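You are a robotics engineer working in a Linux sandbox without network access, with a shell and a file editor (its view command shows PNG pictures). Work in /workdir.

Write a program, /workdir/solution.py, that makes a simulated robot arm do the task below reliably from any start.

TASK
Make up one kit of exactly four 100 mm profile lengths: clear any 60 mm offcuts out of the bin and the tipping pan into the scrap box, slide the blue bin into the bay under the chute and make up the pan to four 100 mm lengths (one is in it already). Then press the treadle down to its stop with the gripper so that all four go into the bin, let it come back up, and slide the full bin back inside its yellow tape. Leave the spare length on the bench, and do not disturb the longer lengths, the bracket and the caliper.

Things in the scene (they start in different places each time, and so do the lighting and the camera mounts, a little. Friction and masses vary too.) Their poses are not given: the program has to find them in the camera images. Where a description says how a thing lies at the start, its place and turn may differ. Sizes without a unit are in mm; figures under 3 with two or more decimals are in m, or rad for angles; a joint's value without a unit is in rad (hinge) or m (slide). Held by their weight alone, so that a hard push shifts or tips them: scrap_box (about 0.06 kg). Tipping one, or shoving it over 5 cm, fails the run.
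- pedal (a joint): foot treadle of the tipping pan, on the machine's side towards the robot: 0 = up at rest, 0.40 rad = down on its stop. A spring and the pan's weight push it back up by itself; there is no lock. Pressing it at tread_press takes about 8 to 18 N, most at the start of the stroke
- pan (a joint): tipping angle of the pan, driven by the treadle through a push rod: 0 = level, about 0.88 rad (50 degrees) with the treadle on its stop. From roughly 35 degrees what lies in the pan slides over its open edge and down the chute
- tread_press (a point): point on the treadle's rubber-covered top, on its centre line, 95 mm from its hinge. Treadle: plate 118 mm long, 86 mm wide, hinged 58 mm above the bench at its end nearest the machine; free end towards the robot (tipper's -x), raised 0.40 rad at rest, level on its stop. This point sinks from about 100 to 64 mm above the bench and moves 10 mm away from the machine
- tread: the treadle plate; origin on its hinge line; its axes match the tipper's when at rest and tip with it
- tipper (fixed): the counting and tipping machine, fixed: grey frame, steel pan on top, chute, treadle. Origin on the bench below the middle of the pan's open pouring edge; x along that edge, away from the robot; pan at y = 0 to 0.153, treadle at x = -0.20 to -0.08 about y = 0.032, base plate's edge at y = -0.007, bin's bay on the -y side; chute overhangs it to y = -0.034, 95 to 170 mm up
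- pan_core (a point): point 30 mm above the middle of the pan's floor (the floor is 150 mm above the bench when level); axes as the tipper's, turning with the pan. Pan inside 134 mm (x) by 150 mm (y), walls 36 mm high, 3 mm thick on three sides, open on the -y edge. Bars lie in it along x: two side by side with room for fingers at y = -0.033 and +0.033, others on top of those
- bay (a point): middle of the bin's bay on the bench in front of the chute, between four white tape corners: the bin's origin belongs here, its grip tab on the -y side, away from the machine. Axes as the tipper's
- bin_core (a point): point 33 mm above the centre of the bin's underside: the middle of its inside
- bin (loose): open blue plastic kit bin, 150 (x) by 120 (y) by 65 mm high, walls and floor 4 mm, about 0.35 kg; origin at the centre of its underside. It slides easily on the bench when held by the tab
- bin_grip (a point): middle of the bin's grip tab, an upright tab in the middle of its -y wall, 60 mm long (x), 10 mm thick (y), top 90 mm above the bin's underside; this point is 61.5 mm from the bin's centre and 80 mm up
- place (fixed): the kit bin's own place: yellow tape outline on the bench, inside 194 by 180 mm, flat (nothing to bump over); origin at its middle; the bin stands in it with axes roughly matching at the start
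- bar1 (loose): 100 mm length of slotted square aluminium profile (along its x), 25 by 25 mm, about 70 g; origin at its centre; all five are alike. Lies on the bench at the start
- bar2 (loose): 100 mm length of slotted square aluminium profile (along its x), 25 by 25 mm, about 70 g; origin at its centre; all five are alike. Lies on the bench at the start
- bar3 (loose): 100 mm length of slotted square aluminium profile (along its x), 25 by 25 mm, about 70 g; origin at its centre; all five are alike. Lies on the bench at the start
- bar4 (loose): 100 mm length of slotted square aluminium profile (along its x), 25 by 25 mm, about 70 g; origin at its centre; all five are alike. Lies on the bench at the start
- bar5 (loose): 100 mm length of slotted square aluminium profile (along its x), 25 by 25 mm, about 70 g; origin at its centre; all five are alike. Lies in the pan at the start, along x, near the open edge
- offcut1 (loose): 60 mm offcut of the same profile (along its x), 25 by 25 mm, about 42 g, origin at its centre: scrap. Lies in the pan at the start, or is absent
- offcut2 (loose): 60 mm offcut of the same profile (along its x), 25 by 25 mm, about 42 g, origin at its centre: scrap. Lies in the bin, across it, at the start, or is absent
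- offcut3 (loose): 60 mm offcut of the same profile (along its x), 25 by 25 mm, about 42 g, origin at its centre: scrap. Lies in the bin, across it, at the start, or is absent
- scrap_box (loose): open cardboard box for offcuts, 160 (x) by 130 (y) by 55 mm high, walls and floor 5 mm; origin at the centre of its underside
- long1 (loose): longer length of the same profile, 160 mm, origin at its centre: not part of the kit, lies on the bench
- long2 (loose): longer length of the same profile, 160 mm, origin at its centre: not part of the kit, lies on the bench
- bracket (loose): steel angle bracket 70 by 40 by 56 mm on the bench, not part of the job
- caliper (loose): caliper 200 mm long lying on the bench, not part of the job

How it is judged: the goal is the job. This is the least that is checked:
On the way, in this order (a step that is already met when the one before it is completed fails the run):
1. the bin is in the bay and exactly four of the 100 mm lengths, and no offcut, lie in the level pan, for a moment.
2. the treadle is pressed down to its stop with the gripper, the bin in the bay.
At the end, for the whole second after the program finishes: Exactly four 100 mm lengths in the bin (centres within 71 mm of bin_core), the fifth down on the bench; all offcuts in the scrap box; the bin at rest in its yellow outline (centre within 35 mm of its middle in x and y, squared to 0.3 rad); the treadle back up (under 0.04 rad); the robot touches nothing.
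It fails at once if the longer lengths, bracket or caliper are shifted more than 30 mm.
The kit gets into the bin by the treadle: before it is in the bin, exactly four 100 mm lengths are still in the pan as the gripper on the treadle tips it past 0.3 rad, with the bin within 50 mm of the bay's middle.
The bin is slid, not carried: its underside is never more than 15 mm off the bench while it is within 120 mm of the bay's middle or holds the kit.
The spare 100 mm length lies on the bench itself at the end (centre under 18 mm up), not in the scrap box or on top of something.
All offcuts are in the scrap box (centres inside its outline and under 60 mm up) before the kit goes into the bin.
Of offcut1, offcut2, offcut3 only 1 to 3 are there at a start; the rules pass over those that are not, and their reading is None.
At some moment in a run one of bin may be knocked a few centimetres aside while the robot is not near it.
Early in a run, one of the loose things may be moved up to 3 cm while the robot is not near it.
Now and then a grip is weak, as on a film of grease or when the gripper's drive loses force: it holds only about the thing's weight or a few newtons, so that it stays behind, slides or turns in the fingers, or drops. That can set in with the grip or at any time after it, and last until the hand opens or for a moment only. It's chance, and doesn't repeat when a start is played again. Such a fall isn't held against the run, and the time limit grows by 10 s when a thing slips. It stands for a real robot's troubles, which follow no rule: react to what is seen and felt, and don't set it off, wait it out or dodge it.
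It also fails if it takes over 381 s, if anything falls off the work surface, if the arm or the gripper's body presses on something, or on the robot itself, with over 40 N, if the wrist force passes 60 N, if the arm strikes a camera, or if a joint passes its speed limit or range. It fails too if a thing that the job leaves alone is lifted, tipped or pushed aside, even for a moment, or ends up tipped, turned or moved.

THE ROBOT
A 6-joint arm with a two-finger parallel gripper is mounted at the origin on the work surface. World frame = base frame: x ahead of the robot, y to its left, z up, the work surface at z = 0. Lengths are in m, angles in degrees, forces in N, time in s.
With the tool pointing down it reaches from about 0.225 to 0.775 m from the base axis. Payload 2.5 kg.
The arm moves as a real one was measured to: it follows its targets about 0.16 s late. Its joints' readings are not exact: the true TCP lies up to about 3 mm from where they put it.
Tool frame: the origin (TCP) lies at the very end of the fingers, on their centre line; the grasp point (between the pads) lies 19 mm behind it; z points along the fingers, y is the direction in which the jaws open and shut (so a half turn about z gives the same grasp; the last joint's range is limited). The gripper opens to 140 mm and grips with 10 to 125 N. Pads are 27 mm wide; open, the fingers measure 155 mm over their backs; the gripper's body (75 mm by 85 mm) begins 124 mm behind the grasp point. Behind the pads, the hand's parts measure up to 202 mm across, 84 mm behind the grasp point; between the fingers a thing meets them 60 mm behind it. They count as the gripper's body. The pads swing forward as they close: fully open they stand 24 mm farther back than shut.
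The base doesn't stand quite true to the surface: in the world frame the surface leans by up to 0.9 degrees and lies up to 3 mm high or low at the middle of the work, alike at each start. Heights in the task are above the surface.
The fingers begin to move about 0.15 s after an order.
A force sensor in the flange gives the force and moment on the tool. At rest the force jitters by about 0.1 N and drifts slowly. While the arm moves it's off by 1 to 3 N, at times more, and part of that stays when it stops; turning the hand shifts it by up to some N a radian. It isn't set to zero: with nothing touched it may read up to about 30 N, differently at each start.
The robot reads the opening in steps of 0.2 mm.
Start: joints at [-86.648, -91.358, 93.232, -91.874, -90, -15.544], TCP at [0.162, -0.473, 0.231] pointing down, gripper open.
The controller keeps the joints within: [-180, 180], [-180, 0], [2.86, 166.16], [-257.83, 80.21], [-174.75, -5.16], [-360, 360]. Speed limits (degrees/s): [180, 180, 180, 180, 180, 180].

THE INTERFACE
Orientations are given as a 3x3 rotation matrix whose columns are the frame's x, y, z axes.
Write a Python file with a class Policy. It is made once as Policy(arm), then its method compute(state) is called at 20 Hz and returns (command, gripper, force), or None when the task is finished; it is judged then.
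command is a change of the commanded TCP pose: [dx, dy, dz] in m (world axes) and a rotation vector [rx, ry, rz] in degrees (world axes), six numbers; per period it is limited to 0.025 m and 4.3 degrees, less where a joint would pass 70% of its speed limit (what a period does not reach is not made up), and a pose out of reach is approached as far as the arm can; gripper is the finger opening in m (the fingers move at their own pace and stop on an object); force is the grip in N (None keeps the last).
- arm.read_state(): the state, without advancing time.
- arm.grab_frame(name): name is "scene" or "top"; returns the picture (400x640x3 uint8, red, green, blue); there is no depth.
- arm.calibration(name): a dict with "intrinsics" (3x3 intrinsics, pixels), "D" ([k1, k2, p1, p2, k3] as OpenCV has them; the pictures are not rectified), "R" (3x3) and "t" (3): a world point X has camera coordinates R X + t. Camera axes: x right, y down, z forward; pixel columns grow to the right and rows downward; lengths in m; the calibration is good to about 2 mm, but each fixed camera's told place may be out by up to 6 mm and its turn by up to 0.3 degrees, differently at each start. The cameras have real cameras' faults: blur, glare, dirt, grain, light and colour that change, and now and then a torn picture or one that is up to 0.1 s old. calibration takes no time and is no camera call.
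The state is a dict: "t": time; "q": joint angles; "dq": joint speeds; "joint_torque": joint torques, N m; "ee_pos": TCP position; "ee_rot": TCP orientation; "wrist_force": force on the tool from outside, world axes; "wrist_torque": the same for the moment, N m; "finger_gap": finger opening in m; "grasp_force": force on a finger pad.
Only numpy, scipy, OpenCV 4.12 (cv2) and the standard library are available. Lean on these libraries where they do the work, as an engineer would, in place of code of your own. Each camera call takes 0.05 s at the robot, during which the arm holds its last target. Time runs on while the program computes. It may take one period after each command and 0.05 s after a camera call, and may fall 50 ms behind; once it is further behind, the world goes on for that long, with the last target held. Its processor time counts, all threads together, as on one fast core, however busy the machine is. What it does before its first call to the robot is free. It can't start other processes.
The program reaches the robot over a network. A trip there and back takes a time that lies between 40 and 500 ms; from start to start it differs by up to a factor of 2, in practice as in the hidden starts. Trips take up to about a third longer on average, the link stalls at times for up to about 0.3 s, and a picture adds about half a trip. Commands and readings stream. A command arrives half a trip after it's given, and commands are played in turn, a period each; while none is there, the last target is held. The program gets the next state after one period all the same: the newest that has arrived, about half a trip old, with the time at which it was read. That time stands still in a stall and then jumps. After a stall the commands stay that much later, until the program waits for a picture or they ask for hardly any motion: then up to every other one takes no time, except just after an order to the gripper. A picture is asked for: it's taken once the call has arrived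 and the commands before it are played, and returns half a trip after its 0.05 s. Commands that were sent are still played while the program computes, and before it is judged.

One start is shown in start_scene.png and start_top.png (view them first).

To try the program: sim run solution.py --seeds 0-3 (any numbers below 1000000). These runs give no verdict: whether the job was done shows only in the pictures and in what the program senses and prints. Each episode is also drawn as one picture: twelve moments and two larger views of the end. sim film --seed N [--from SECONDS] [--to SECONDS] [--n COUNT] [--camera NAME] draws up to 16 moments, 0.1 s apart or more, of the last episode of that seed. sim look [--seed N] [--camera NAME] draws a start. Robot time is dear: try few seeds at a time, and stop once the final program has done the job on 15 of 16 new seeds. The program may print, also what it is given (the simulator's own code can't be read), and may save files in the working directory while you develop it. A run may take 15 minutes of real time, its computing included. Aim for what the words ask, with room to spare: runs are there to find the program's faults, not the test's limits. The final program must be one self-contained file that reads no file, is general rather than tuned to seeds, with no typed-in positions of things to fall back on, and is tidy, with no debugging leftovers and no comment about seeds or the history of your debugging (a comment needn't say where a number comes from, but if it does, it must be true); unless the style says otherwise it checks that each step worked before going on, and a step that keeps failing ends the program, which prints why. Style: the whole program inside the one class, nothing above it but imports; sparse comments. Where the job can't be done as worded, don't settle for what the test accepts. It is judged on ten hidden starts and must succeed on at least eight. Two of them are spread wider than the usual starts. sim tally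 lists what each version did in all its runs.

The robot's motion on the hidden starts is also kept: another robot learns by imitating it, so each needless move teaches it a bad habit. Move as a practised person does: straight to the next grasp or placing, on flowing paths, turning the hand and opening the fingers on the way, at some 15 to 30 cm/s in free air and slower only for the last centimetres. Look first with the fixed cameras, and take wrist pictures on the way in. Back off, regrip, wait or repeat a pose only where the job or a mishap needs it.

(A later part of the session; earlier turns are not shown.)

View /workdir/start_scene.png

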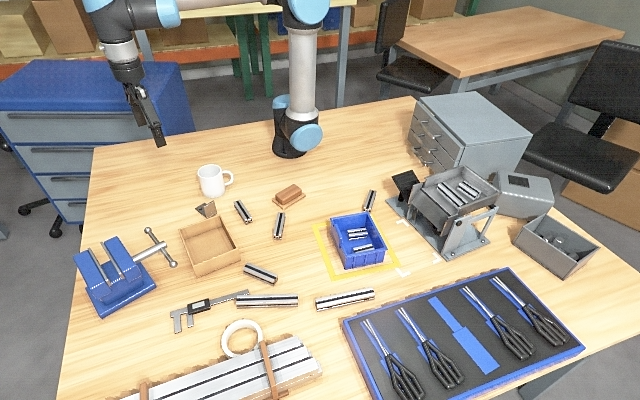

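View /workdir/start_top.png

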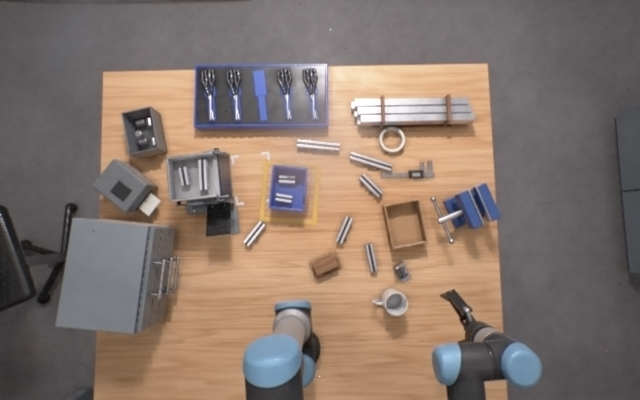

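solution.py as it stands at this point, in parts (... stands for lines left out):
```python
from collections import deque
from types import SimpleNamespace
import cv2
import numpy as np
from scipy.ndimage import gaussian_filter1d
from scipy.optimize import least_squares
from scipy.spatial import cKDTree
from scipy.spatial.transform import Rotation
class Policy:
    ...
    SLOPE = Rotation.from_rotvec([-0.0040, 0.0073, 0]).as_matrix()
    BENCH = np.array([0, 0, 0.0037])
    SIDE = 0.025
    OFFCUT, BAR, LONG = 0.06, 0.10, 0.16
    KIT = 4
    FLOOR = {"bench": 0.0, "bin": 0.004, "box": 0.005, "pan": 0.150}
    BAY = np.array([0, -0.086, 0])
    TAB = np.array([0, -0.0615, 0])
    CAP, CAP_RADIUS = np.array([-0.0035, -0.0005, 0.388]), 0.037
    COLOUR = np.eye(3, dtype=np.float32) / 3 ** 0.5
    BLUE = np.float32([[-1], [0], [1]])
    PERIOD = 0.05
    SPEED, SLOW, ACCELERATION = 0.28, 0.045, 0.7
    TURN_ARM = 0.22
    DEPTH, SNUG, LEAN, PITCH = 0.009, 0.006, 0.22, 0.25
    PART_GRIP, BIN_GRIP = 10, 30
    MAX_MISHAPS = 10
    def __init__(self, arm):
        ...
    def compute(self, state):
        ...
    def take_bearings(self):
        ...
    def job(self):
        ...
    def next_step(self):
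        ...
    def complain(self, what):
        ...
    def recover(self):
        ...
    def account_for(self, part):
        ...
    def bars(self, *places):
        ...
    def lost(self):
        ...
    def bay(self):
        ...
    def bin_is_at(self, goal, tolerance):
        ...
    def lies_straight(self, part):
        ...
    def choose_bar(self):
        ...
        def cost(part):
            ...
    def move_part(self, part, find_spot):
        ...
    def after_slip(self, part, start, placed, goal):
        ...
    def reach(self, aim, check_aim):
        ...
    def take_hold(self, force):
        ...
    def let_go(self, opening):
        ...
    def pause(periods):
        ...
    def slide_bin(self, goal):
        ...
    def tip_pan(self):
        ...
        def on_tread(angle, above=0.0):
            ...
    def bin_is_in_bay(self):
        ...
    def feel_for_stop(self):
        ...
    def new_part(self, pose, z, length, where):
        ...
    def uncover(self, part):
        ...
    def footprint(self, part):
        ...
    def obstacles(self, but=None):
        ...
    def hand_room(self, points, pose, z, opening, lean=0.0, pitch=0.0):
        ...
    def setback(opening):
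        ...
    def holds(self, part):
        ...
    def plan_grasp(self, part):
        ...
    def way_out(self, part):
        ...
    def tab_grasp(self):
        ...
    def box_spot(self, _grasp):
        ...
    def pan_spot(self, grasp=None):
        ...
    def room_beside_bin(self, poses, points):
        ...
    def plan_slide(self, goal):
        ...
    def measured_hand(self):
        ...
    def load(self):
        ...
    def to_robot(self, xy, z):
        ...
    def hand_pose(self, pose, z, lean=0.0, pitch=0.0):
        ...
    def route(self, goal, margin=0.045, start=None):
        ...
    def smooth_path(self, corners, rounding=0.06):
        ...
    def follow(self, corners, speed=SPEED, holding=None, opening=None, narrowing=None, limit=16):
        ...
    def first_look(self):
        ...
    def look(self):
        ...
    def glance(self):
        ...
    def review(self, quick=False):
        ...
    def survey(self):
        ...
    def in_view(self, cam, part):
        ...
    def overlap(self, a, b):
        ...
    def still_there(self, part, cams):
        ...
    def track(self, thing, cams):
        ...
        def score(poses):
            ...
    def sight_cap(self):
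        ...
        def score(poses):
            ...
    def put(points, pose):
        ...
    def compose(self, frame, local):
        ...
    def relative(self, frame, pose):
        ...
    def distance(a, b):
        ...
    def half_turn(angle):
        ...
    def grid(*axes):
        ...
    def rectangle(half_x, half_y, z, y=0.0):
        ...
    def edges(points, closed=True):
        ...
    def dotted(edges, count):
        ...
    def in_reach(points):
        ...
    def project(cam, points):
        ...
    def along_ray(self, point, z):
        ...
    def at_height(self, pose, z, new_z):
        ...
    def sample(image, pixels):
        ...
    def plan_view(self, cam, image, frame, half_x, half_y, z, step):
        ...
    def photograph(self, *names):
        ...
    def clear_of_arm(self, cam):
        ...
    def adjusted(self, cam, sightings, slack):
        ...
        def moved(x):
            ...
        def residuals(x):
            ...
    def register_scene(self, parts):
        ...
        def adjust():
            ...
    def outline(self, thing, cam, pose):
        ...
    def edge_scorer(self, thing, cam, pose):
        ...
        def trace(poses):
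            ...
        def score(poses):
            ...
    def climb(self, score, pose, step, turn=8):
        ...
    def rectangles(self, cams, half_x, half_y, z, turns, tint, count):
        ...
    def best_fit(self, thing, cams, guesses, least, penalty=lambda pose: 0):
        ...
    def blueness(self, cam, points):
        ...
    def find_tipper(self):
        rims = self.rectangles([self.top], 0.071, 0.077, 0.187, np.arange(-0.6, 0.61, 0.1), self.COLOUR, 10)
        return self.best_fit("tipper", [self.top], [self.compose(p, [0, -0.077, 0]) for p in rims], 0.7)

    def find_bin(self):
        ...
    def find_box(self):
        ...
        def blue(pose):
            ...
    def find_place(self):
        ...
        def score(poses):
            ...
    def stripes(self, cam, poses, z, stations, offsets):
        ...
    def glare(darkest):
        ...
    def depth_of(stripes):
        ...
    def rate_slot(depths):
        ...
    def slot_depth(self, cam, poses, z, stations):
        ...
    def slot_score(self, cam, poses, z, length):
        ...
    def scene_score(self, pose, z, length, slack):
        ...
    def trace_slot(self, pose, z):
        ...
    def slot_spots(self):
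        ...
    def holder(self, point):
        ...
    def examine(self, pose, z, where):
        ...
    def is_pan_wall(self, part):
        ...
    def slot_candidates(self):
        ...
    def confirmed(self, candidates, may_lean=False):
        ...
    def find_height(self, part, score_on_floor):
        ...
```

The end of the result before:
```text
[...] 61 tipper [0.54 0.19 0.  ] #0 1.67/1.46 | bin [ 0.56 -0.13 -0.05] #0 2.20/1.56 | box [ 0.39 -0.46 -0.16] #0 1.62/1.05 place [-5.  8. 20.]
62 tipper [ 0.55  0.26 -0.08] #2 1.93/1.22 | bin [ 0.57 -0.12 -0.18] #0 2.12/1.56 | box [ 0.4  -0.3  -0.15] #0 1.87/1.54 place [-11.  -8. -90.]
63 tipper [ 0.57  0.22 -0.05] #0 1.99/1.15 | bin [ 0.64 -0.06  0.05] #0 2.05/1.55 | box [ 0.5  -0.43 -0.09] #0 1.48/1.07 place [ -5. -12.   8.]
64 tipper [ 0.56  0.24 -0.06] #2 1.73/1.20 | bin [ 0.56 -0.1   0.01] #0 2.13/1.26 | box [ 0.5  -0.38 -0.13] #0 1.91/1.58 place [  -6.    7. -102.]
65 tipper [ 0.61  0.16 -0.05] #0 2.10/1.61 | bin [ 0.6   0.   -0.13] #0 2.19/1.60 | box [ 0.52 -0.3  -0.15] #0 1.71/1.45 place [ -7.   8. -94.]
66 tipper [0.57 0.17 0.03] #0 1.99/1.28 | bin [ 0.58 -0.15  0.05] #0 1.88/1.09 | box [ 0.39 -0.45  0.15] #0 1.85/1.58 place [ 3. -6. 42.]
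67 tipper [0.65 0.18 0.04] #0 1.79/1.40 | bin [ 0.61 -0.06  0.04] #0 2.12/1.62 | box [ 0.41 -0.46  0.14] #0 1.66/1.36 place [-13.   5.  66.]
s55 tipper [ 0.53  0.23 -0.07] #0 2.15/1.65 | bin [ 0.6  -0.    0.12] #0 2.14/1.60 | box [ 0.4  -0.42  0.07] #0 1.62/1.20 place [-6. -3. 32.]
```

```bash
cd /workdir && sed -i 's/np.arange(-0.6, 0.61, 0.1), self.COLOUR, 10)/np.arange(-0.6, 0.61, 0.1), self.COLOUR, 14)/' solution.py; wc -l solution.py; awk 'length>124{print FILENAME": "FNR": "length}' solution.py; sed -n 1,480p solution.py
```

```bash
cd /workdir && sed -n 480,730p solution.py
```

```text
1130 solution.py
solution.py: 291: 131
solution.py: 337: 126
solution.py: 351: 125
solution.py: 353: 129
solution.py: 399: 136
solution.py: 414: 125
solution.py: 431: 129
solution.py: 750: 127
solution.py: 862: 126
solution.py: 983: 127
from collections import deque
from types import SimpleNamespace

import cv2
import numpy as np
from scipy.ndimage import gaussian_filter1d
from scipy.optimize import least_squares
from scipy.spatial import cKDTree
from scipy.spatial.transform import Rotation


class Policy:
    """Makes up a kit of four profile lengths with the tipping machine.

    A pose is (x, y, yaw) on the bench as the top camera sees it; heights are above the bench.
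    Steps are generators that yield once a period and return whether they worked.
    """

    # The bench's plane in the robot's frame, measured by touching it.
    SLOPE = Rotation.from_rotvec([-0.0040, 0.0073, 0]).as_matrix()
    BENCH = np.array([0, 0, 0.0037])

    SIDE = 0.025
    OFFCUT, BAR, LONG = 0.06, 0.10, 0.16
    KIT = 4
    FLOOR = {"bench": 0.0, "bin": 0.004, "box": 0.005, "pan": 0.150}
    BAY = np.array([0, -0.086, 0])
    TAB = np.array([0, -0.0615, 0])
    CAP, CAP_RADIUS = np.array([-0.0035, -0.0005, 0.388]), 0.037
    COLOUR = np.eye(3, dtype=np.float32) / 3 ** 0.5
    BLUE = np.float32([[-1], [0], [1]])

    PERIOD = 0.05
    SPEED, SLOW, ACCELERATION = 0.28, 0.045, 0.7
    TURN_ARM = 0.22
    DEPTH, SNUG, LEAN, PITCH = 0.009, 0.006, 0.22, 0.25
    PART_GRIP, BIN_GRIP = 10, 30
    MAX_MISHAPS = 10

    def __init__(self, arm):
        cv2.setNumThreads(1)
        self.arm = arm
        self.state = arm.read_state()
        self.cams = {}
        for name in ("top", "scene"):
            c = arm.calibration(name)
            R = np.array(c["R"])
            self.cams[name] = SimpleNamespace(K=np.array(c["intrinsics"]), D=np.array(c["D"]), R=R @ self.SLOPE,
                                              t=c["t"] + R @ self.BENCH, usual={}, bias={})
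        self.top, self.scene = self.cams["top"], self.cams["scene"]
        self.true_top, self.cap_sightings = self.top, []
        self.frames, self.parts = {}, []
        self.delivered, self.mishaps, self.slipped_at = 0, 0, None
        self.hand = self.measured_hand()
        self.lookout = self.hand.copy()
        self.take_bearings()
        self.opening, self.grip = self.state["finger_gap"], self.PART_GRIP
        self.forces = deque(maxlen=300)
        self.steps = self.job()

    def compute(self, state):
        self.state = max(state, self.state, key=lambda s: s["t"])
        self.forces.append(self.state["wrist_force"])
        try:
            next(self.steps)
        except StopIteration:
            return None
        except RuntimeError as why:
            print("Giving up:", why)
            return None
        move = self.SLOPE @ self.hand[:3] + self.BENCH - self.sent_position
        turn = (Rotation.from_euler("ZXY", self.hand[3:] + [0, np.pi, 0]) * self.sent_rotation.inv()).as_rotvec()
        share = 1 / max(1, np.linalg.norm(move) / 0.018, np.linalg.norm(turn / [0.045, 0.045, 0.07]))
        self.sent_position = self.sent_position + share * move
        self.sent_rotation = Rotation.from_rotvec(share * turn) * self.sent_rotation
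        return share * np.r_[move, np.degrees(turn)], float(self.opening), self.grip

    def take_bearings(self):
        """With the arm at rest, takes its pose as the one that the commands so far have added up to."""
        self.sent_position, self.sent_rotation = self.state["ee_pos"], Rotation.from_matrix(self.state["ee_rot"])

    # ---- the job

    def job(self):
        self.first_look()
        while step := self.next_step():
            if not (yield from step):
                yield from self.recover()
        print("Done: the kit is in the bin and the bin is in its place.")

    def next_step(self):
        scrap = [p for p in self.parts if p.length == self.OFFCUT and p.where != "box" and not p.covered]
        if scrap:
            return self.move_part(min(scrap, key=lambda p: (p.where != "bin", -self.plan_grasp(p).room)), self.box_spot)
        in_pan = self.bars("pan")
        wanted = self.KIT - self.delivered
        crooked = [p for p in in_pan if not p.covered and not self.lies_straight(p)]
        if crooked and not self.delivered:
            return self.move_part(crooked[0], self.pan_spot)
        if len(in_pan) < wanted:
            if self.pan_spot() is None:
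                return self.move_part(max((p for p in in_pan if not p.covered), key=lambda p: p.z), self.pan_spot)
            return self.move_part(self.choose_bar(), self.pan_spot)
        if wanted:
            return self.tip_pan() if self.bin_is_at(self.bay(), 0.016) else self.slide_bin(self.bay())
        if not self.bin_is_at(self.frames["place"], 0.016):
            return self.slide_bin(self.frames["place"])
        return None

    def complain(self, what):
        print("%.1f s: %s" % (self.state["t"], what))
        self.mishaps += 1
        if self.mishaps > self.MAX_MISHAPS:
            raise RuntimeError("steps keep failing")
        return False

    def recover(self):
        """Takes the arm out of the cameras' way and looks for what is lost."""
        yield from self.follow(self.route(self.lookout), limit=np.inf)
        if not (self.look() or self.look()):
            for part in self.lost():
                self.account_for(part)
        self.take_bearings()

    def account_for(self, part):
        """A piece that cannot be seen lies under another, or else is left alone where it was lost."""
        if part.length == self.OFFCUT and part.where != "box":
            raise RuntimeError("an offcut cannot be found")
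        part.lost, part.covered = False, True
        tops = [p for p in self.bars("pan") if not (p.covered or p.lost) and part.where == "pan"]
        for top in sorted(tops, key=lambda p: -self.overlap(p, part)):
            floor = self.FLOOR["pan"] + self.SIDE
            raised = self.at_height(top.pose, top.z, floor + self.SIDE)
            supported = any(p.covered and p is not part and self.overlap(top, p) > 0.5 for p in self.parts)
            if not supported and self.scene_score(raised, floor + self.SIDE, top.length, 0.003) > 1.5:
                part.pose, part.z = part.pose if self.overlap(top, part) else raised, floor
                top.pose, top.z, top.usual = raised, floor + self.SIDE, None
                return
        self.complain("a piece cannot be seen (%s); going on with the rest" % part.where)

    def bars(self, *places):
        return [p for p in self.parts if p.length == self.BAR and p.where in places]

    def lost(self):
        return [p for p in self.parts if p.lost]

    def bay(self):
        return self.compose(self.frames["tipper"], self.BAY)

    def bin_is_at(self, goal, tolerance):
        return (abs(self.relative(goal, self.frames["bin"])) < [tolerance, tolerance, 0.12]).all()

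    def lies_straight(self, part):
        x, _, yaw = self.relative(self.frames["tipper"], part.pose)
        return abs(self.half_turn(yaw)) < 0.3 and abs(x) < 0.022 and not part.leans

    def choose_bar(self):
        """The bar to load next: one that is astray or in the bin's way, or else the handiest."""
        lane = np.linspace(self.frames["bin"], self.bay(), 12)

        def cost(part):
            in_the_way = np.clip(0.03 - self.room_beside_bin(lane, self.footprint(part)).min(), 0, 0.04)
            grasp = self.plan_grasp(part)
            cramped = max(0.005 - grasp.room, 0) + (self.pan_spot(grasp) is None)
            return (self.distance(part.pose, self.bay()) - 15 * in_the_way + 100 * cramped
                    - 2 * (part.where != "bench" or part.z > 0.03))
        loose = [p for p in self.bars("bench", "bin", "box") if not p.covered]
        if not loose:
            raise RuntimeError("no 100 mm length is left in sight")
        return min(loose, key=cost)

    def move_part(self, part, find_spot):
        if self.plan_grasp(part).room < 0.001:
            raise RuntimeError("there is no room for the fingers beside a piece (%s)" % part.where)
        grasp = yield from self.reach(lambda: self.plan_grasp(part), check_aim=part.where == "bin")
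        if not grasp:
            return False
        yield from self.take_hold(self.PART_GRIP)
        self.parts = [p for p in self.parts if p is not part]
        self.uncover(part)
        self.review()
        spot, start = find_spot(grasp), self.hand
        missed = abs(self.state["finger_gap"] - grasp.width) > 0.006
        if missed or spot is None or any(p.where == spot.where for p in self.lost()):
            yield from self.let_go(grasp.opening)
            part.lost = True
            self.parts.append(part)
            return self.complain("the grasp missed" if missed else "the pan's load has shifted")

        goal = self.hand_pose(spot.pose + [0, 0, grasp.offset[2]], spot.floor + grasp.depth + 0.0015)
        goal[:2] += self.put(grasp.offset, [0, 0, part.pose[2] + goal[3] - start[3]])[:2]
        goal[4:], out = start[4:], self.way_out(part)
        arrived = yield from self.follow([out] + self.route(goal, 0.06, out), holding=self.SIDE)
        placed = self.new_part(spot.pose, spot.floor + self.SIDE, part.length, spot.where)
        if not arrived and self.slipped_at is None and self.distance(self.hand, goal) > 0.02:
            placed = part
            yield from self.follow(self.route(out + [0, 0, 0.002, 0, 0, 0], 0.06), speed=0.12, holding=self.SIDE)
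        if self.slipped_at is not None:
            return self.after_slip(part, start, placed, goal)
        yield from self.let_go(grasp.width + 0.013)
        self.parts.append(placed)
        if not arrived:
            placed.lost = True
            return self.complain("the piece met something on the way")
        if spot.base:
            spot.base.covered = True
        return self.look() or self.complain("things are not where they were")

    def after_slip(self, part, start, placed, goal):
        """Notes where a piece that slipped should be; true if it is seen to have stayed where it lay."""
        self.complain("the piece slipped out of the fingers")
        stayed = (abs(self.slipped_at - start)[:3] < [0.01, 0.01, 0.06]).all()
        if not stayed and self.distance(self.slipped_at, goal) < (0.14 if placed.where == "box" else 0.07):
            part = placed
        elif not stayed:
            part = self.new_part(self.slipped_at[[0, 1, 3]], self.SIDE, part.length, "bench")
        self.parts.append(part)
        if stayed and part.where == "bench" and self.look() and self.in_view(self.scene, part):
            return True
        part.lost = True
        return False

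    def reach(self, aim, check_aim):
        """Brings the open fingers down to the grasp that aim() gives, if asked after a look from just above it."""
        grasp = aim()
        if check_aim or not self.cap_sightings:
            pose, z = grasp.way[0][:2]
            above = self.hand_pose(pose, max(z + 0.04, grasp.top + 0.085 * (grasp.width > 0.02)))
            if not (yield from self.follow(self.route(above), opening=grasp.opening)):
                return self.complain("the hand met something")
            if not (self.cap_sightings and self.glance() or self.look()):
                return self.complain("something was moved")
            grasp = aim()
        first, *rest = [self.hand_pose(*point) for point in grasp.way]
        narrowing = (grasp.top - (0.006 if rest else 0.001) - self.setback(grasp.width), grasp.width + self.SNUG)
        arrived = yield from self.follow(self.route(first) + rest, opening=grasp.opening, narrowing=narrowing)
        return grasp if arrived else self.complain("the fingers met something")

    def take_hold(self, force):
        """Closes the fingers, taking the pictures while the arm settles and they close."""
        self.photograph("scene")
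        self.opening, self.grip = 0.0, force
        yield
        self.photograph("top")
        for _ in range(10):
            if self.state["grasp_force"] > 0.7 * force:
                break
            yield

    def let_go(self, opening):
        yield from self.pause(2)
        self.opening = opening
        yield from self.pause(2)

    @staticmethod
    def pause(periods):
        for _ in range(periods):
            yield

    def slide_bin(self, goal):
        if not (yield from self.reach(self.tab_grasp, check_aim=True)):
            return False
        yield from self.take_hold(self.BIN_GRIP)
        in_order = self.review()
        if not (in_order and 0.006 < self.state["finger_gap"] < 0.016):
            yield from self.let_go(0.036)
            return self.complain("the bin's tab was missed" if in_order else "things are not where they were")
        track = self.plan_slide(goal)
        turns = self.hand[3] - self.half_turn(self.hand[3] - track[0, 2]) - track[0, 2]
        way = np.array([np.r_[self.to_robot(tab[:2], 0), self.hand[2], tab[2] + turns, 0, 0]
                        for tab in (self.compose(pose, self.TAB) for pose in track)])
        way += np.linspace(self.hand - way[0], 0, len(way))
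        arrived = yield from self.follow(way[1:], speed=0.16, holding=0.01, limit=28)
        yield from self.let_go(0.03)
        left_at = self.hand if self.slipped_at is None else self.slipped_at
        self.frames["bin"] = track[np.linalg.norm((way - left_at)[:, :2], axis=1).argmin()]
        yield from self.pause(3)
        if not arrived:
            return self.complain("the bin did not slide freely")
        if self.delivered == self.KIT:
            yield from self.follow([self.hand + [0, 0, 0.08, 0, 0, 0]])
            return self.look() and self.survey() or self.complain("the pieces do not add up")
        return True

    def tip_pan(self):
        tipper = self.frames["tipper"]

        def on_tread(angle, above=0.0):
            """Where the fingertips rest on the treadle raised by an angle: on their edge nearest the robot."""
            x = -0.084 - 0.1 * np.cos(angle) + 0.006 * np.sin(angle) + 0.0135
            return self.hand_pose(self.compose(tipper, [x, 0.028, 0]), 0.058 + 0.1 * np.sin(angle) + 0.006 * np.cos(angle) + above)

        if not (yield from self.follow(self.route(on_tread(0.4, 0.012)) + [on_tread(0.32)], opening=0.0, limit=32)):
            return self.complain("the hand met something")
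        if not self.bin_is_in_bay():
            self.complain("the bin was moved out of the bay")
            yield from self.follow([on_tread(0.4, 0.01)], speed=0.08, limit=np.inf)
            return self.look()
        stroke = [on_tread(angle) for angle in (0.2, 0.1, -0.01)]
        on_stop = (yield from self.follow(stroke, speed=0.025, limit=24)) and (yield from self.feel_for_stop())
        if on_stop:
            yield from self.pause(6)
        yield from self.follow([on_tread(0.2), on_tread(0.4, 0.01)], speed=0.08, limit=np.inf)
        if not on_stop:
            return self.complain("the treadle did not reach its stop")
        self.parts = [p for p in self.parts if p.where != "pan"]
        self.delivered = self.KIT
        return True

    def bin_is_in_bay(self):
        """A last look before anything slides; a second one if the bin seems to have shifted."""
        for names, tolerance in ((["scene"], 0.007), (["scene", "top"], 0.016)):
            self.photograph(*names)
            self.track("bin", [self.cams[name] for name in names])
            if self.bin_is_at(self.bay(), tolerance):
                return True
        return False

    def feel_for_stop(self):
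        """Presses on, never more than a millimetre ahead of the arm, until the force rises."""
        loads = []
        for _ in range(200):
            loads.append(self.load()[2])
            ahead = self.measured_hand()[2] - self.hand[2]
            if loads[-1] > min(loads) + 8 and self.measured_hand()[2] < 0.068:
                return True
            if loads[-1] > 36 or self.hand[2] < 0.056:
                break
            self.hand[2] -= np.clip(0.0015 - ahead, 0, 0.0002)
            yield
        return False

    # ---- choosing grasps and places

    def new_part(self, pose, z, length, where):
        """A piece with its top at height z. One that is covered, or cannot be made out, is neither checked nor picked."""
        return SimpleNamespace(pose=pose, z=z, length=length, where=where, covered=False, lost=False, leans=False, usual=None)

    def uncover(self, part):
        for other in self.parts:
            if other.covered and other.where == part.where and self.overlap(part, other):
                other.covered = False

    def footprint(self, part):
        along = np.linspace(-0.5, 0.5, 21) * part.length
        return self.put(self.grid(along, np.linspace(-0.5, 0.5, 5) * self.SIDE, [part.z]), part.pose)

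    def obstacles(self, but=None):
        """Points on the tops of everything that is known to stand on the bench."""
        shapes = {
            "tipper": [self.edges(self.rectangle(0.067 + d, 0.075 + d / 2, 0.187, 0.075 + d / 2), False) for d in (0, 0.008)]
            + [self.edges(self.rectangle(0.072, 0.017, 0.17, -0.017))[::2], [[(-0.07, -0.034, 0.1), (0.07, -0.034, 0.1)]],
               self.edges(self.rectangle(0.092, 0.08, 0.165, 0.07))[::2], self.edges(self.rectangle(0.106, 0.091, 0.008, 0.084)),
               self.edges(self.rectangle(0.055, 0.046, 0.11, 0.029) - [0.145, 0, 0])],
            "bin": [self.edges(self.rectangle(0.071, 0.056, 0.065)), self.edges(self.rectangle(0.08, 0.063, 0.065, 0.002)),
                    self.edges(self.rectangle(0.03, 0.005, 0.09, self.TAB[1]))],
            "box": [self.edges(self.rectangle(0.08 - d, 0.065 - d, 0.055)) for d in (0, 0.005)]}
        points = [self.put(self.dotted(np.concatenate(lines), 30).reshape(-1, 3), self.frames[thing])
                  for thing, lines in shapes.items()]
        return np.concatenate(points + [self.footprint(p) for p in self.parts if p is not but])

    def hand_room(self, points, pose, z, opening, lean=0.0, pitch=0.0):
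        """The least sideways distance from the hand, with its fingertips at height z, to the points."""
        u, v, h = self.put(points - [*pose[:2], z], [0, 0, -pose[2]]).T
        u, v, h = abs(u + pitch * h), abs(v + lean * h), h - lean * v - pitch * u
        half, room = opening / 2, 0.05
        for bottom, wide, inner, outer in ((-0.002, 0.0135, half, half + 0.0075), (0.031, 0.0135, half, half + 0.014),
                                           (0.072, 0.019, -1, half + 0.032), (0.11, 0.02, -1, max(0.058, half + 0.033)),
                                           (0.138, 0.043, -1, 0.068)):
            room = np.maximum(u - wide, np.maximum(v - outer, inner - v))[h > bottom].min(initial=room)
        return room

    @staticmethod
    def setback(opening):
        """How far the fingertips stand back from where they are when shut."""
        return 0.1 - np.sqrt(0.1 ** 2 - (opening / 2 - 0.005) ** 2)

    def holds(self, part):
        """Ways to hold a piece, across it or by its ends: the hand's offset, the width, the pitch and a price."""
        reach = part.length / 2 - 0.018
        for along in (0, -reach / 2, reach / 2, -reach, reach):
            yield [along, 0, 0], self.SIDE, 0, 0.2 * abs(along)
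        for across in (0, -0.007, 0.007, -0.013, 0.013):
            if part.length == self.OFFCUT:
                yield [0, across, np.pi / 2], part.length, 0, 0.008 + 0.1 * abs(across)
            elif part.where == "bench":
                for pitch in (0, -self.PITCH, self.PITCH):
                    yield [0, across, np.pi / 2], part.length, pitch, 0.009 + 0.2 * abs(across) + 0.004 * abs(pitch)

    def plan_grasp(self, part):
        """The grasp that leaves the fingers the most room, as near the middle of the piece as it can be.

        Beside a loose wall the hand goes in leaning away from it and straightens at the bottom.
        Beside the chute it takes a bar by its ends, pitched away from the machine.
        """
        points = self.obstacles(but=part)
        points = points[(np.hypot(*(points[:, :2] - part.pose[:2]).T) < 0.15) & (points[:, 2] > part.z - self.SIDE)]
        loose_walls = part.where in ("bin", "box")
        entries = self.grid([0, -self.LEAN, self.LEAN] if loose_walls else [0], [0.045, 0.03, 0.023, 0.018, 0.014, 0.011, 0.008, 0.006])
        best = SimpleNamespace(value=-np.inf)
        for offset, width, pitch, price in self.holds(part):
            pose, depth = self.compose(part.pose, offset), max(self.DEPTH - self.setback(width), 0.003)
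            z, snug_z = part.z - self.SIDE + depth, part.z - 0.009 - self.setback(width)
            at_bottom = self.hand_room(points, pose, z, width + self.SNUG, 0, pitch) + (0.007 if loose_walls else 0.002)
            for lean, spare in entries[width + entries[:, 1] < 0.128]:
                room, cost = min(spare / 2, at_bottom), price + 0.008 * abs(lean)
                if min(room, 0.011) + 0.1 * room - cost <= best.value:
                    continue
                room = min(room, self.hand_room(points, pose, snug_z, width + spare, lean, pitch))
                value = min(room, 0.011) + 0.1 * room + 3 * min(room - 0.0055, 0) - cost
                if value > best.value:
                    way = [(pose, z, 0, pitch)]
                    if lean:
                        way = [(self.compose(pose, [0, -0.055 * lean, 0]), snug_z + 0.055, lean), (pose, snug_z, lean)] + way
                    elif pitch:
                        way = [(self.compose(pose, [-0.17 * pitch, 0, 0]), z + 0.17, 0, pitch)] + way
                    best = SimpleNamespace(way=way, top=part.z, depth=depth, offset=offset, width=width,
                                           opening=width + spare, room=room, value=value)
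        return best

    def way_out(self, part):
        """Where to take a piece before lifting it, so that it clears the chute's overhang."""
        tipper = self.frames["tipper"]
        x, y, _ = self.put(self.footprint(part) - [*tipper[:2], 0], [0, 0, -tipper[2]]).T
        under = y[abs(x) < 0.085].max(initial=-1) + 0.048
        if part.where != "bench" or under < 0:
            return self.hand
        return self.hand + np.r_[self.put([0, -under, 0.035], [0, 0, tipper[2]]), 0, 0, 0]

    def tab_grasp(self):
        return SimpleNamespace(way=[(self.compose(self.frames["bin"], self.TAB), 0.071, 0)], top=0.08, width=0.01, opening=0.036)

    def box_spot(self, _grasp):
        """Two offcuts are set on the box's floor; any that may land on another is let go just above that."""
        box = self.frames["box"]
        there = [p for p in self.parts if p.where == "box"]
        tidy = len(there) < 2 and not any(p.covered for p in there)
        x, floor = ((-0.027, 0.027)[len(there)], self.FLOOR["box"]) if tidy else (0, 0.03)
        inward = 0.013 * np.sign(self.relative(box, self.frames["bin"])[1])
        return SimpleNamespace(pose=self.compose(box, [x, inward, np.pi / 2]), floor=floor, where="box", base=None)

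    def pan_spot(self, grasp=None):
        """A free place on the pan's floor, or else on top of a bar: only there do fingers fit at a bar's ends."""
        tipper, floor = self.frames["tipper"], self.FLOOR["pan"]
        points = self.obstacles()
        others = [p for p in self.parts if p.where == "pan"]
        options = [(abs(abs(y - 0.075) - 0.033) + 0.01 * y, [0, y, 0], floor, None) for y in np.arange(0.03, 0.121, 0.003)]
        if grasp and grasp.width == self.BAR:
            options = []
        for base in others:
            x, y, yaw = self.relative(tipper, base.pose)
            if not base.covered and base.z < floor + 0.03 and self.lies_straight(base):
                options.append((0.2 - y, [np.clip(x, -0.003, 0.003), y, self.half_turn(yaw)], base.z, base))
        for least in (0.006, 0.002):
            for _, local, z, base in sorted(options, key=lambda o: o[0]):
                pose = self.compose(tipper, local)
                beside = abs(self.put(points[points[:, 2] > z + 0.005] - [*pose[:2], 0], [0, 0, -pose[2]]))
                room = min(self.hand_room(points, pose, z + self.DEPTH, 0.038),
                           np.maximum(beside[:, 0] - self.BAR / 2, beside[:, 1] - self.SIDE / 2).min())
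                if room > least:
                    return SimpleNamespace(pose=pose, floor=z, where="pan", base=base)
        return None

    def room_beside_bin(self, poses, points):
        """For each pose of the bin, how far it stays from the points."""
        local = np.array([abs(self.put(points - [*pose[:2], 0], [0, 0, -pose[2]])[:, :2]) for pose in poses])
        return (local - [0.077, 0.062]).max(2).min(1, initial=1.0)

    def plan_slide(self, goal):
        """The bin's poses on the straightest way to the goal that clears what lies on the bench."""
        start = self.frames["bin"]
        points = np.concatenate([np.zeros((0, 3))] + [self.footprint(p)[::2] for p in self.parts if p.where == "bench"])
        line = start + np.outer(np.clip(np.linspace(-0.1, 1.1, 25), 0, 1), goal - start)
        shifts = self.grid(np.arange(-30, 31) * 0.002, [0], [0])
        size = abs(shifts[:, 0])
        cost, sources = 1e3 * size, []
        for pose in line[1:]:
            arriving = cost + np.subtract.outer(shifts[:, 0], shifts[:, 0]) ** 2
            crowding = np.maximum(0.014 - self.room_beside_bin(self.compose(pose, shifts), points), 0)
            sources.append(arriving.argmin(1))
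```

```text
            sources.append(arriving.argmin(1))
            cost = arriving.min(1) + 8 * crowding ** 2 + 0.003 * size ** 2
        chosen = [(cost + 6 * size ** 2 + (size > 0.009)).argmin()]
        for source in sources[::-1]:
            chosen.insert(0, source[chosen[0]])
        smooth = gaussian_filter1d(shifts[chosen], 1, axis=0, mode="nearest")
        smooth[[0, -1]] = shifts[chosen][[0, -1]]
        return np.array([self.compose(pose, shift) for pose, shift in zip(line, smooth)])[::2]

    # ---- moving

    def measured_hand(self):
        rotation = self.state["ee_rot"]
        return np.r_[(self.state["ee_pos"] - self.BENCH) @ self.SLOPE, np.arctan2(rotation[1, 0], rotation[0, 0]), 0, 0]

    def load(self):
        """The force on the hand, less what the sensor mostly reads."""
        return self.forces[-1] - np.median(self.forces, axis=0)

    def to_robot(self, xy, z):
        """Corrects a place seen by the top camera for what the wrist's cap has shown of that camera's error."""
        ray = (self.top.R @ np.r_[xy, z] + self.top.t) @ self.true_top.R
        eye = -self.true_top.t @ self.true_top.R
        return (eye + ray * (z - eye[2]) / ray[2])[:2]

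    def hand_pose(self, pose, z, lean=0.0, pitch=0.0):
        """The hand's (x, y, z, yaw, lean, pitch) at a pose, turned the shorter way. Pitch is about the jaws' axis."""
        yaw = self.hand[3] + self.half_turn(pose[2] - self.hand[3])
        if abs(yaw) > 4:
            yaw -= np.pi * np.sign(yaw)
        return np.r_[self.to_robot(pose[:2], z), z, yaw, np.cos(yaw - pose[2]) * np.array([lean, pitch])]

    def route(self, goal, margin=0.045, start=None):
        """Corners of the lowest arch from the hand to the goal that clears everything on the way."""
        start = self.hand if start is None else start
        if self.distance(start, goal) < 0.018 and abs(goal[3] - start[3]) < 0.15:
            return [np.r_[goal[:2], max(start[2] - 0.015, goal[2]), goal[3:]], goal]
        line, points = np.linspace(start, goal, 30), self.obstacles()
        near = cKDTree(points[:, :2]).query_ball_point(line[:, :2], 0.08)
        line[:, 2] = [points[i, 2].max(initial=0.056) + margin for i in near]
        for end, z in ((0, start[2]), (-1, goal[2])):
            if z > line[end, 2] - margin + 0.015:
                line[end, 2] = z
        corners = [0]
        while corners[-1] < len(line) - 1:
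            i = corners[-1]
            slopes = (line[i + 1:, 2] - line[i, 2]) / np.arange(1, len(line) - i)
            corners.append(len(line) - 1 - slopes[::-1].argmax())
        return [*line[corners], goal]

    def smooth_path(self, corners, rounding=0.06):
        """Closely spaced points from the hand through the corners, which are rounded off. Yaw is scaled to a length."""
        scale = np.repeat([1, self.TURN_ARM], 3)
        kept = [self.hand * scale]
        for corner in corners:
            if np.linalg.norm(corner * scale - kept[-1]) > 1e-4:
                kept.append(corner * scale)
        points, u = [kept[0]], np.linspace(0, 1, 16)[:, None]
        for a, b, c in zip(kept, kept[1:], kept[2:]):
            entry, leave = (b + (p - b) * min(rounding / np.linalg.norm(p - b), 0.5) for p in (a, c))
            points += list((1 - u) ** 2 * entry + 2 * u * (1 - u) * b + u ** 2 * leave)
        points = np.array(points + [kept[-1]])
        run = np.r_[0, np.cumsum(np.linalg.norm(np.diff(points, axis=0), axis=1) + 1e-9)]
        even = np.linspace(0, run[-1], int(run[-1] / 0.002) + 5)
        return even, np.stack([np.interp(even, run, column) for column in points.T], 1), scale

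    def follow(self, corners, speed=SPEED, holding=None, opening=None, narrowing=None, limit=16):
        """Moves along a path. Fails if what is held is lost, or backs off if the hand meets something or is about to."""
        run, points, scale = self.smooth_path(corners)
        bend = np.linalg.norm(np.gradient(np.gradient(points, run, axis=0), run, axis=0), axis=1)
        allowed = np.minimum(speed, np.sqrt(1.0 / (np.convolve(bend, np.ones(5) / 5, "same") + 1e-6)))
        if points[-1, 2] < points[-4, 2]:
            allowed[run > run[-1] - 0.018] = min(speed, self.SLOW)
        allowed[-1] = 0
        ahead = allowed ** 2 + 2 * self.ACCELERATION * run
        allowed = np.sqrt(np.maximum(np.minimum.accumulate(ahead[::-1])[::-1] - 2 * self.ACCELERATION * run, 0))
        s, v, trail, self.slipped_at = 0.0, 0.0, [], None
        while s < run[-1]:
            trail.append(self.hand)
            rise = self.forces[-1] - self.forces[-min(len(trail), 16)]
            bumped = np.linalg.norm(rise) > limit and np.linalg.norm(self.load()) > 0.7 * limit
            if holding and self.slipped_at is None and self.state["finger_gap"] < holding / 2:
                self.slipped_at = self.measured_hand()
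            earlier = trail[max(len(trail) - 14, 0)]
            if bumped or self.slipped_at is not None and self.hand[2] < earlier[2] - 0.01:
                self.hand = earlier
                yield from self.pause(16)
                return False
            for _ in range(5):
                gain = self.ACCELERATION * self.PERIOD / 5
                wanted = max(np.interp(s, run, allowed), 0.015)
                v = min(v + gain, wanted) if self.slipped_at is None else max(v - gain, 0)
                s += v * self.PERIOD / 5
            self.hand = np.array([np.interp(s, run, column) for column in points.T]) / scale
            if opening is not None and (self.hand[2] > corners[0][2] - 0.012 or s > 0.6 * run[-1]):
                self.opening, opening = opening, None
            if narrowing and run[-1] - s < 0.07 and self.hand[2] < narrowing[0]:
                self.opening = narrowing[1]
            yield
            if v == 0:
                break
        return self.slipped_at is None

    # ---- keeping track of things

    def first_look(self):
        for _ in range(3):
            self.photograph("top", "scene")
            self.frames["tipper"], self.frames["bin"] = self.find_tipper(), self.find_bin()
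            candidates = self.slot_candidates()
            self.register_scene(candidates)
            self.frames["box"], self.frames["place"] = self.find_box(), self.find_place()
            self.parts = self.confirmed(candidates)
            offcuts = [p for p in self.parts if p.length == self.OFFCUT]
            for doubtful in self.bars("bench")[self.KIT:] + [p for p in offcuts if p.where == "bench"]:
                doubtful.covered = True
            if any(not p.covered for p in offcuts) and len(self.bars("pan")) == 1 and len(self.bars("bench")) == self.KIT:
                break
        if len(self.bars("pan", "bench")) < self.KIT:
            raise RuntimeError("fewer than four 100 mm lengths are in sight")
        for cam in self.cams.values():
            for thing in ("bin", "box"):
                pose = self.frames[thing]
                fit, cam.usual[thing] = self.climb(self.edge_scorer(thing, cam, pose)[0], pose, 0.002)
                cam.bias[thing] = fit - pose
        self.review(quick=True)

    def look(self):
        self.photograph("scene", "top")
        return self.review()

    def glance(self):
        self.photograph("scene")
        return self.review(quick=True)

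    def review(self, quick=False):
        """Checks in the latest pictures that everything in view is where it is thought to be, and finds what is not."""
        cams = [self.scene] if quick else [self.scene, self.top]
        if not quick:
            self.sight_cap()
        bin_before = self.frames["bin"]
        for thing in ("bin", "box"):
            self.track(thing, cams)
        for part in sorted(self.parts, key=lambda p: -p.z):
            if part.where == "bin" and not self.bin_is_at(bin_before, 0.005):
                part.lost = True
            elif not (part.lost or part.covered or part.where == "box"):
                part.lost = not self.still_there(part, cams)
            if part.lost:
                self.uncover(part)
        return not self.lost() or not quick and self.survey()

    def survey(self):
        """Matches the lost pieces with those in the pictures that are not accounted for; says whether all are found."""
        strays = [seen for seen in self.slot_candidates()
                  if not any(self.overlap(seen, p) > 0.5 for p in self.parts if not p.lost)
                  and (seen.where, seen.length) != ("box", self.OFFCUT) and not (seen.where == "bin" and self.delivered)]
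        for seen in self.confirmed(strays, may_lean=True):
            alike = [p for p in self.parts if p.length == seen.length and self.distance(p.pose, seen.pose) < 0.25
                     and (p.lost or p.covered and p.where == "bench")]
            if alike:
                vars(min(alike, key=lambda p: self.distance(p.pose, seen.pose))).update(vars(seen))
            elif self.delivered and seen.length == self.BAR and self.distance(seen.pose, self.bay()) < 0.25:
                self.complain("a length of the kit is not in the bin")
                self.delivered -= 1
                self.parts.append(seen)
        for part in self.lost():
            if part.length == self.LONG:
                part.lost, part.covered = False, self.in_view(self.top, part)
        return not self.lost()

    def in_view(self, cam, part):
        return self.sample(cam.clear, self.project(cam, self.footprint(part)[None])).mean() > 0.98

    def overlap(self, a, b):
        """The share of one piece's length that the top camera sees in line with another piece."""
        centre_line = self.put(self.grid(np.linspace(-0.4, 0.4, 5) * a.length, [0], [a.z]), a.pose)
        local = [self.relative(b.pose, self.along_ray(point, b.z))[:2] for point in centre_line]
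        return (np.abs(local) < [b.length / 2, 0.021]).all(1).mean()

    def still_there(self, part, cams):
        """Whether a piece is where it should be, as far as the cameras can see it; refines its pose."""
        if any(cam is self.top for cam in cams) and self.in_view(self.top, part):
            pose, length, contrast = self.trace_slot(part.pose, part.z)
            misfit = abs(length - part.length)
            if contrast < 0.13 or length < 0.7 * part.length or self.distance(pose, part.pose) > 0.012 + misfit / 2:
                return False
            if misfit < 0.011:
                part.pose = pose
        if part.leans or not self.in_view(self.scene, part):
            return True
        score = self.scene_score(part.pose, part.z, part.length, 0.004)
        if part.usual is None:
            part.usual = max(score, 1.5 * (part.where == "pan"))
        return score > 0.6 * part.usual - 0.3

    def track(self, thing, cams):
        pose = self.frames[thing]
        scorers = [(cam, *self.edge_scorer(thing, cam, pose)) for cam in cams]
        scorers = [(cam, score) for cam, score, share in scorers if share > 0.55]
        if not scorers:
            return

        def score(poses):
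            return np.mean([rate(poses + cam.bias[thing]) for cam, rate in scorers], 0)
        found, value = self.climb(score, pose, 0.002)
        usual = np.mean([cam.usual[thing] for cam, _ in scorers])
        if value < 0.85 * usual:
            poses = pose + self.grid(*[np.arange(-0.078, 0.079, 0.006)] * 2, np.arange(-0.32, 0.33, 0.08))
            far, far_value = self.climb(score, poses[score(poses).argmax()], 0.003)
            if far_value < 0.5 * usual and thing == "bin" and len(scorers) == 2:
                found = self.find_bin()
            elif far_value > value + 0.1:
                found = far
        self.frames[thing] = found

    def sight_cap(self):
        """Compares where the top camera sees the round cap above the wrist with where the joints put it."""
        cap = self.measured_hand()[:3] + self.CAP @ self.SLOPE
        eye = -self.top.t @ self.top.R
        slant = self.distance(cap, eye) / (eye - cap)[2]
        cyan = np.exp(self.top.colour) @ np.float32([-1, 1.3, -0.3])
        angles = np.arange(32) * np.pi / 16
        rings = np.array([np.c_[r * np.cos(angles), r * np.sin(angles), np.full(32, cap[2])]
                          for r in self.CAP_RADIUS + np.array([-0.006, -0.002, 0.002, 0.006])])
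        level = np.median(self.sample(cyan, self.project(self.top, rings * [0.4, 0.4, 1] + [*cap[:2], 0])))

        def score(poses):
            shades = np.clip(self.sample(cyan, self.project(self.top, self.put(rings, poses))) / level, 0.15, 0.75)
            return shades.mean(2) @ [1, 1, -1, -1]
        if level > 8 and slant < 0.7:
            seen, contrast = self.climb(score, np.r_[cap[:2], 0], 0.003, turn=0)
            if contrast > 0.4:
                pixel = self.project(self.top, np.r_[seen[:2], cap[2]])
                self.cap_sightings += [(cap, pixel, axis / (0.4 + 3 * slant ** 2)) for axis in np.eye(2)]
                self.true_top = self.adjusted(self.top, self.cap_sightings, 1)

    # ---- geometry

    @staticmethod
    def put(points, pose):
        """Points given in the frame of a pose (or of each of many poses), in the bench's frame."""
        points, pose = np.asarray(points, float), np.asarray(pose, float)
        x, y, yaw = (pose[..., i].reshape(pose.shape[:-1] + (1,) * (points.ndim - 1)) for i in range(3))
        c, s = np.cos(yaw), np.sin(yaw)
        u, v = points[..., 0], points[..., 1]
        result = np.empty(pose.shape[:-1] + points.shape)
        result[..., 0], result[..., 1], result[..., 2] = x + c * u - s * v, y + s * u + c * v, points[..., 2]
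        return result

    def compose(self, frame, local):
```

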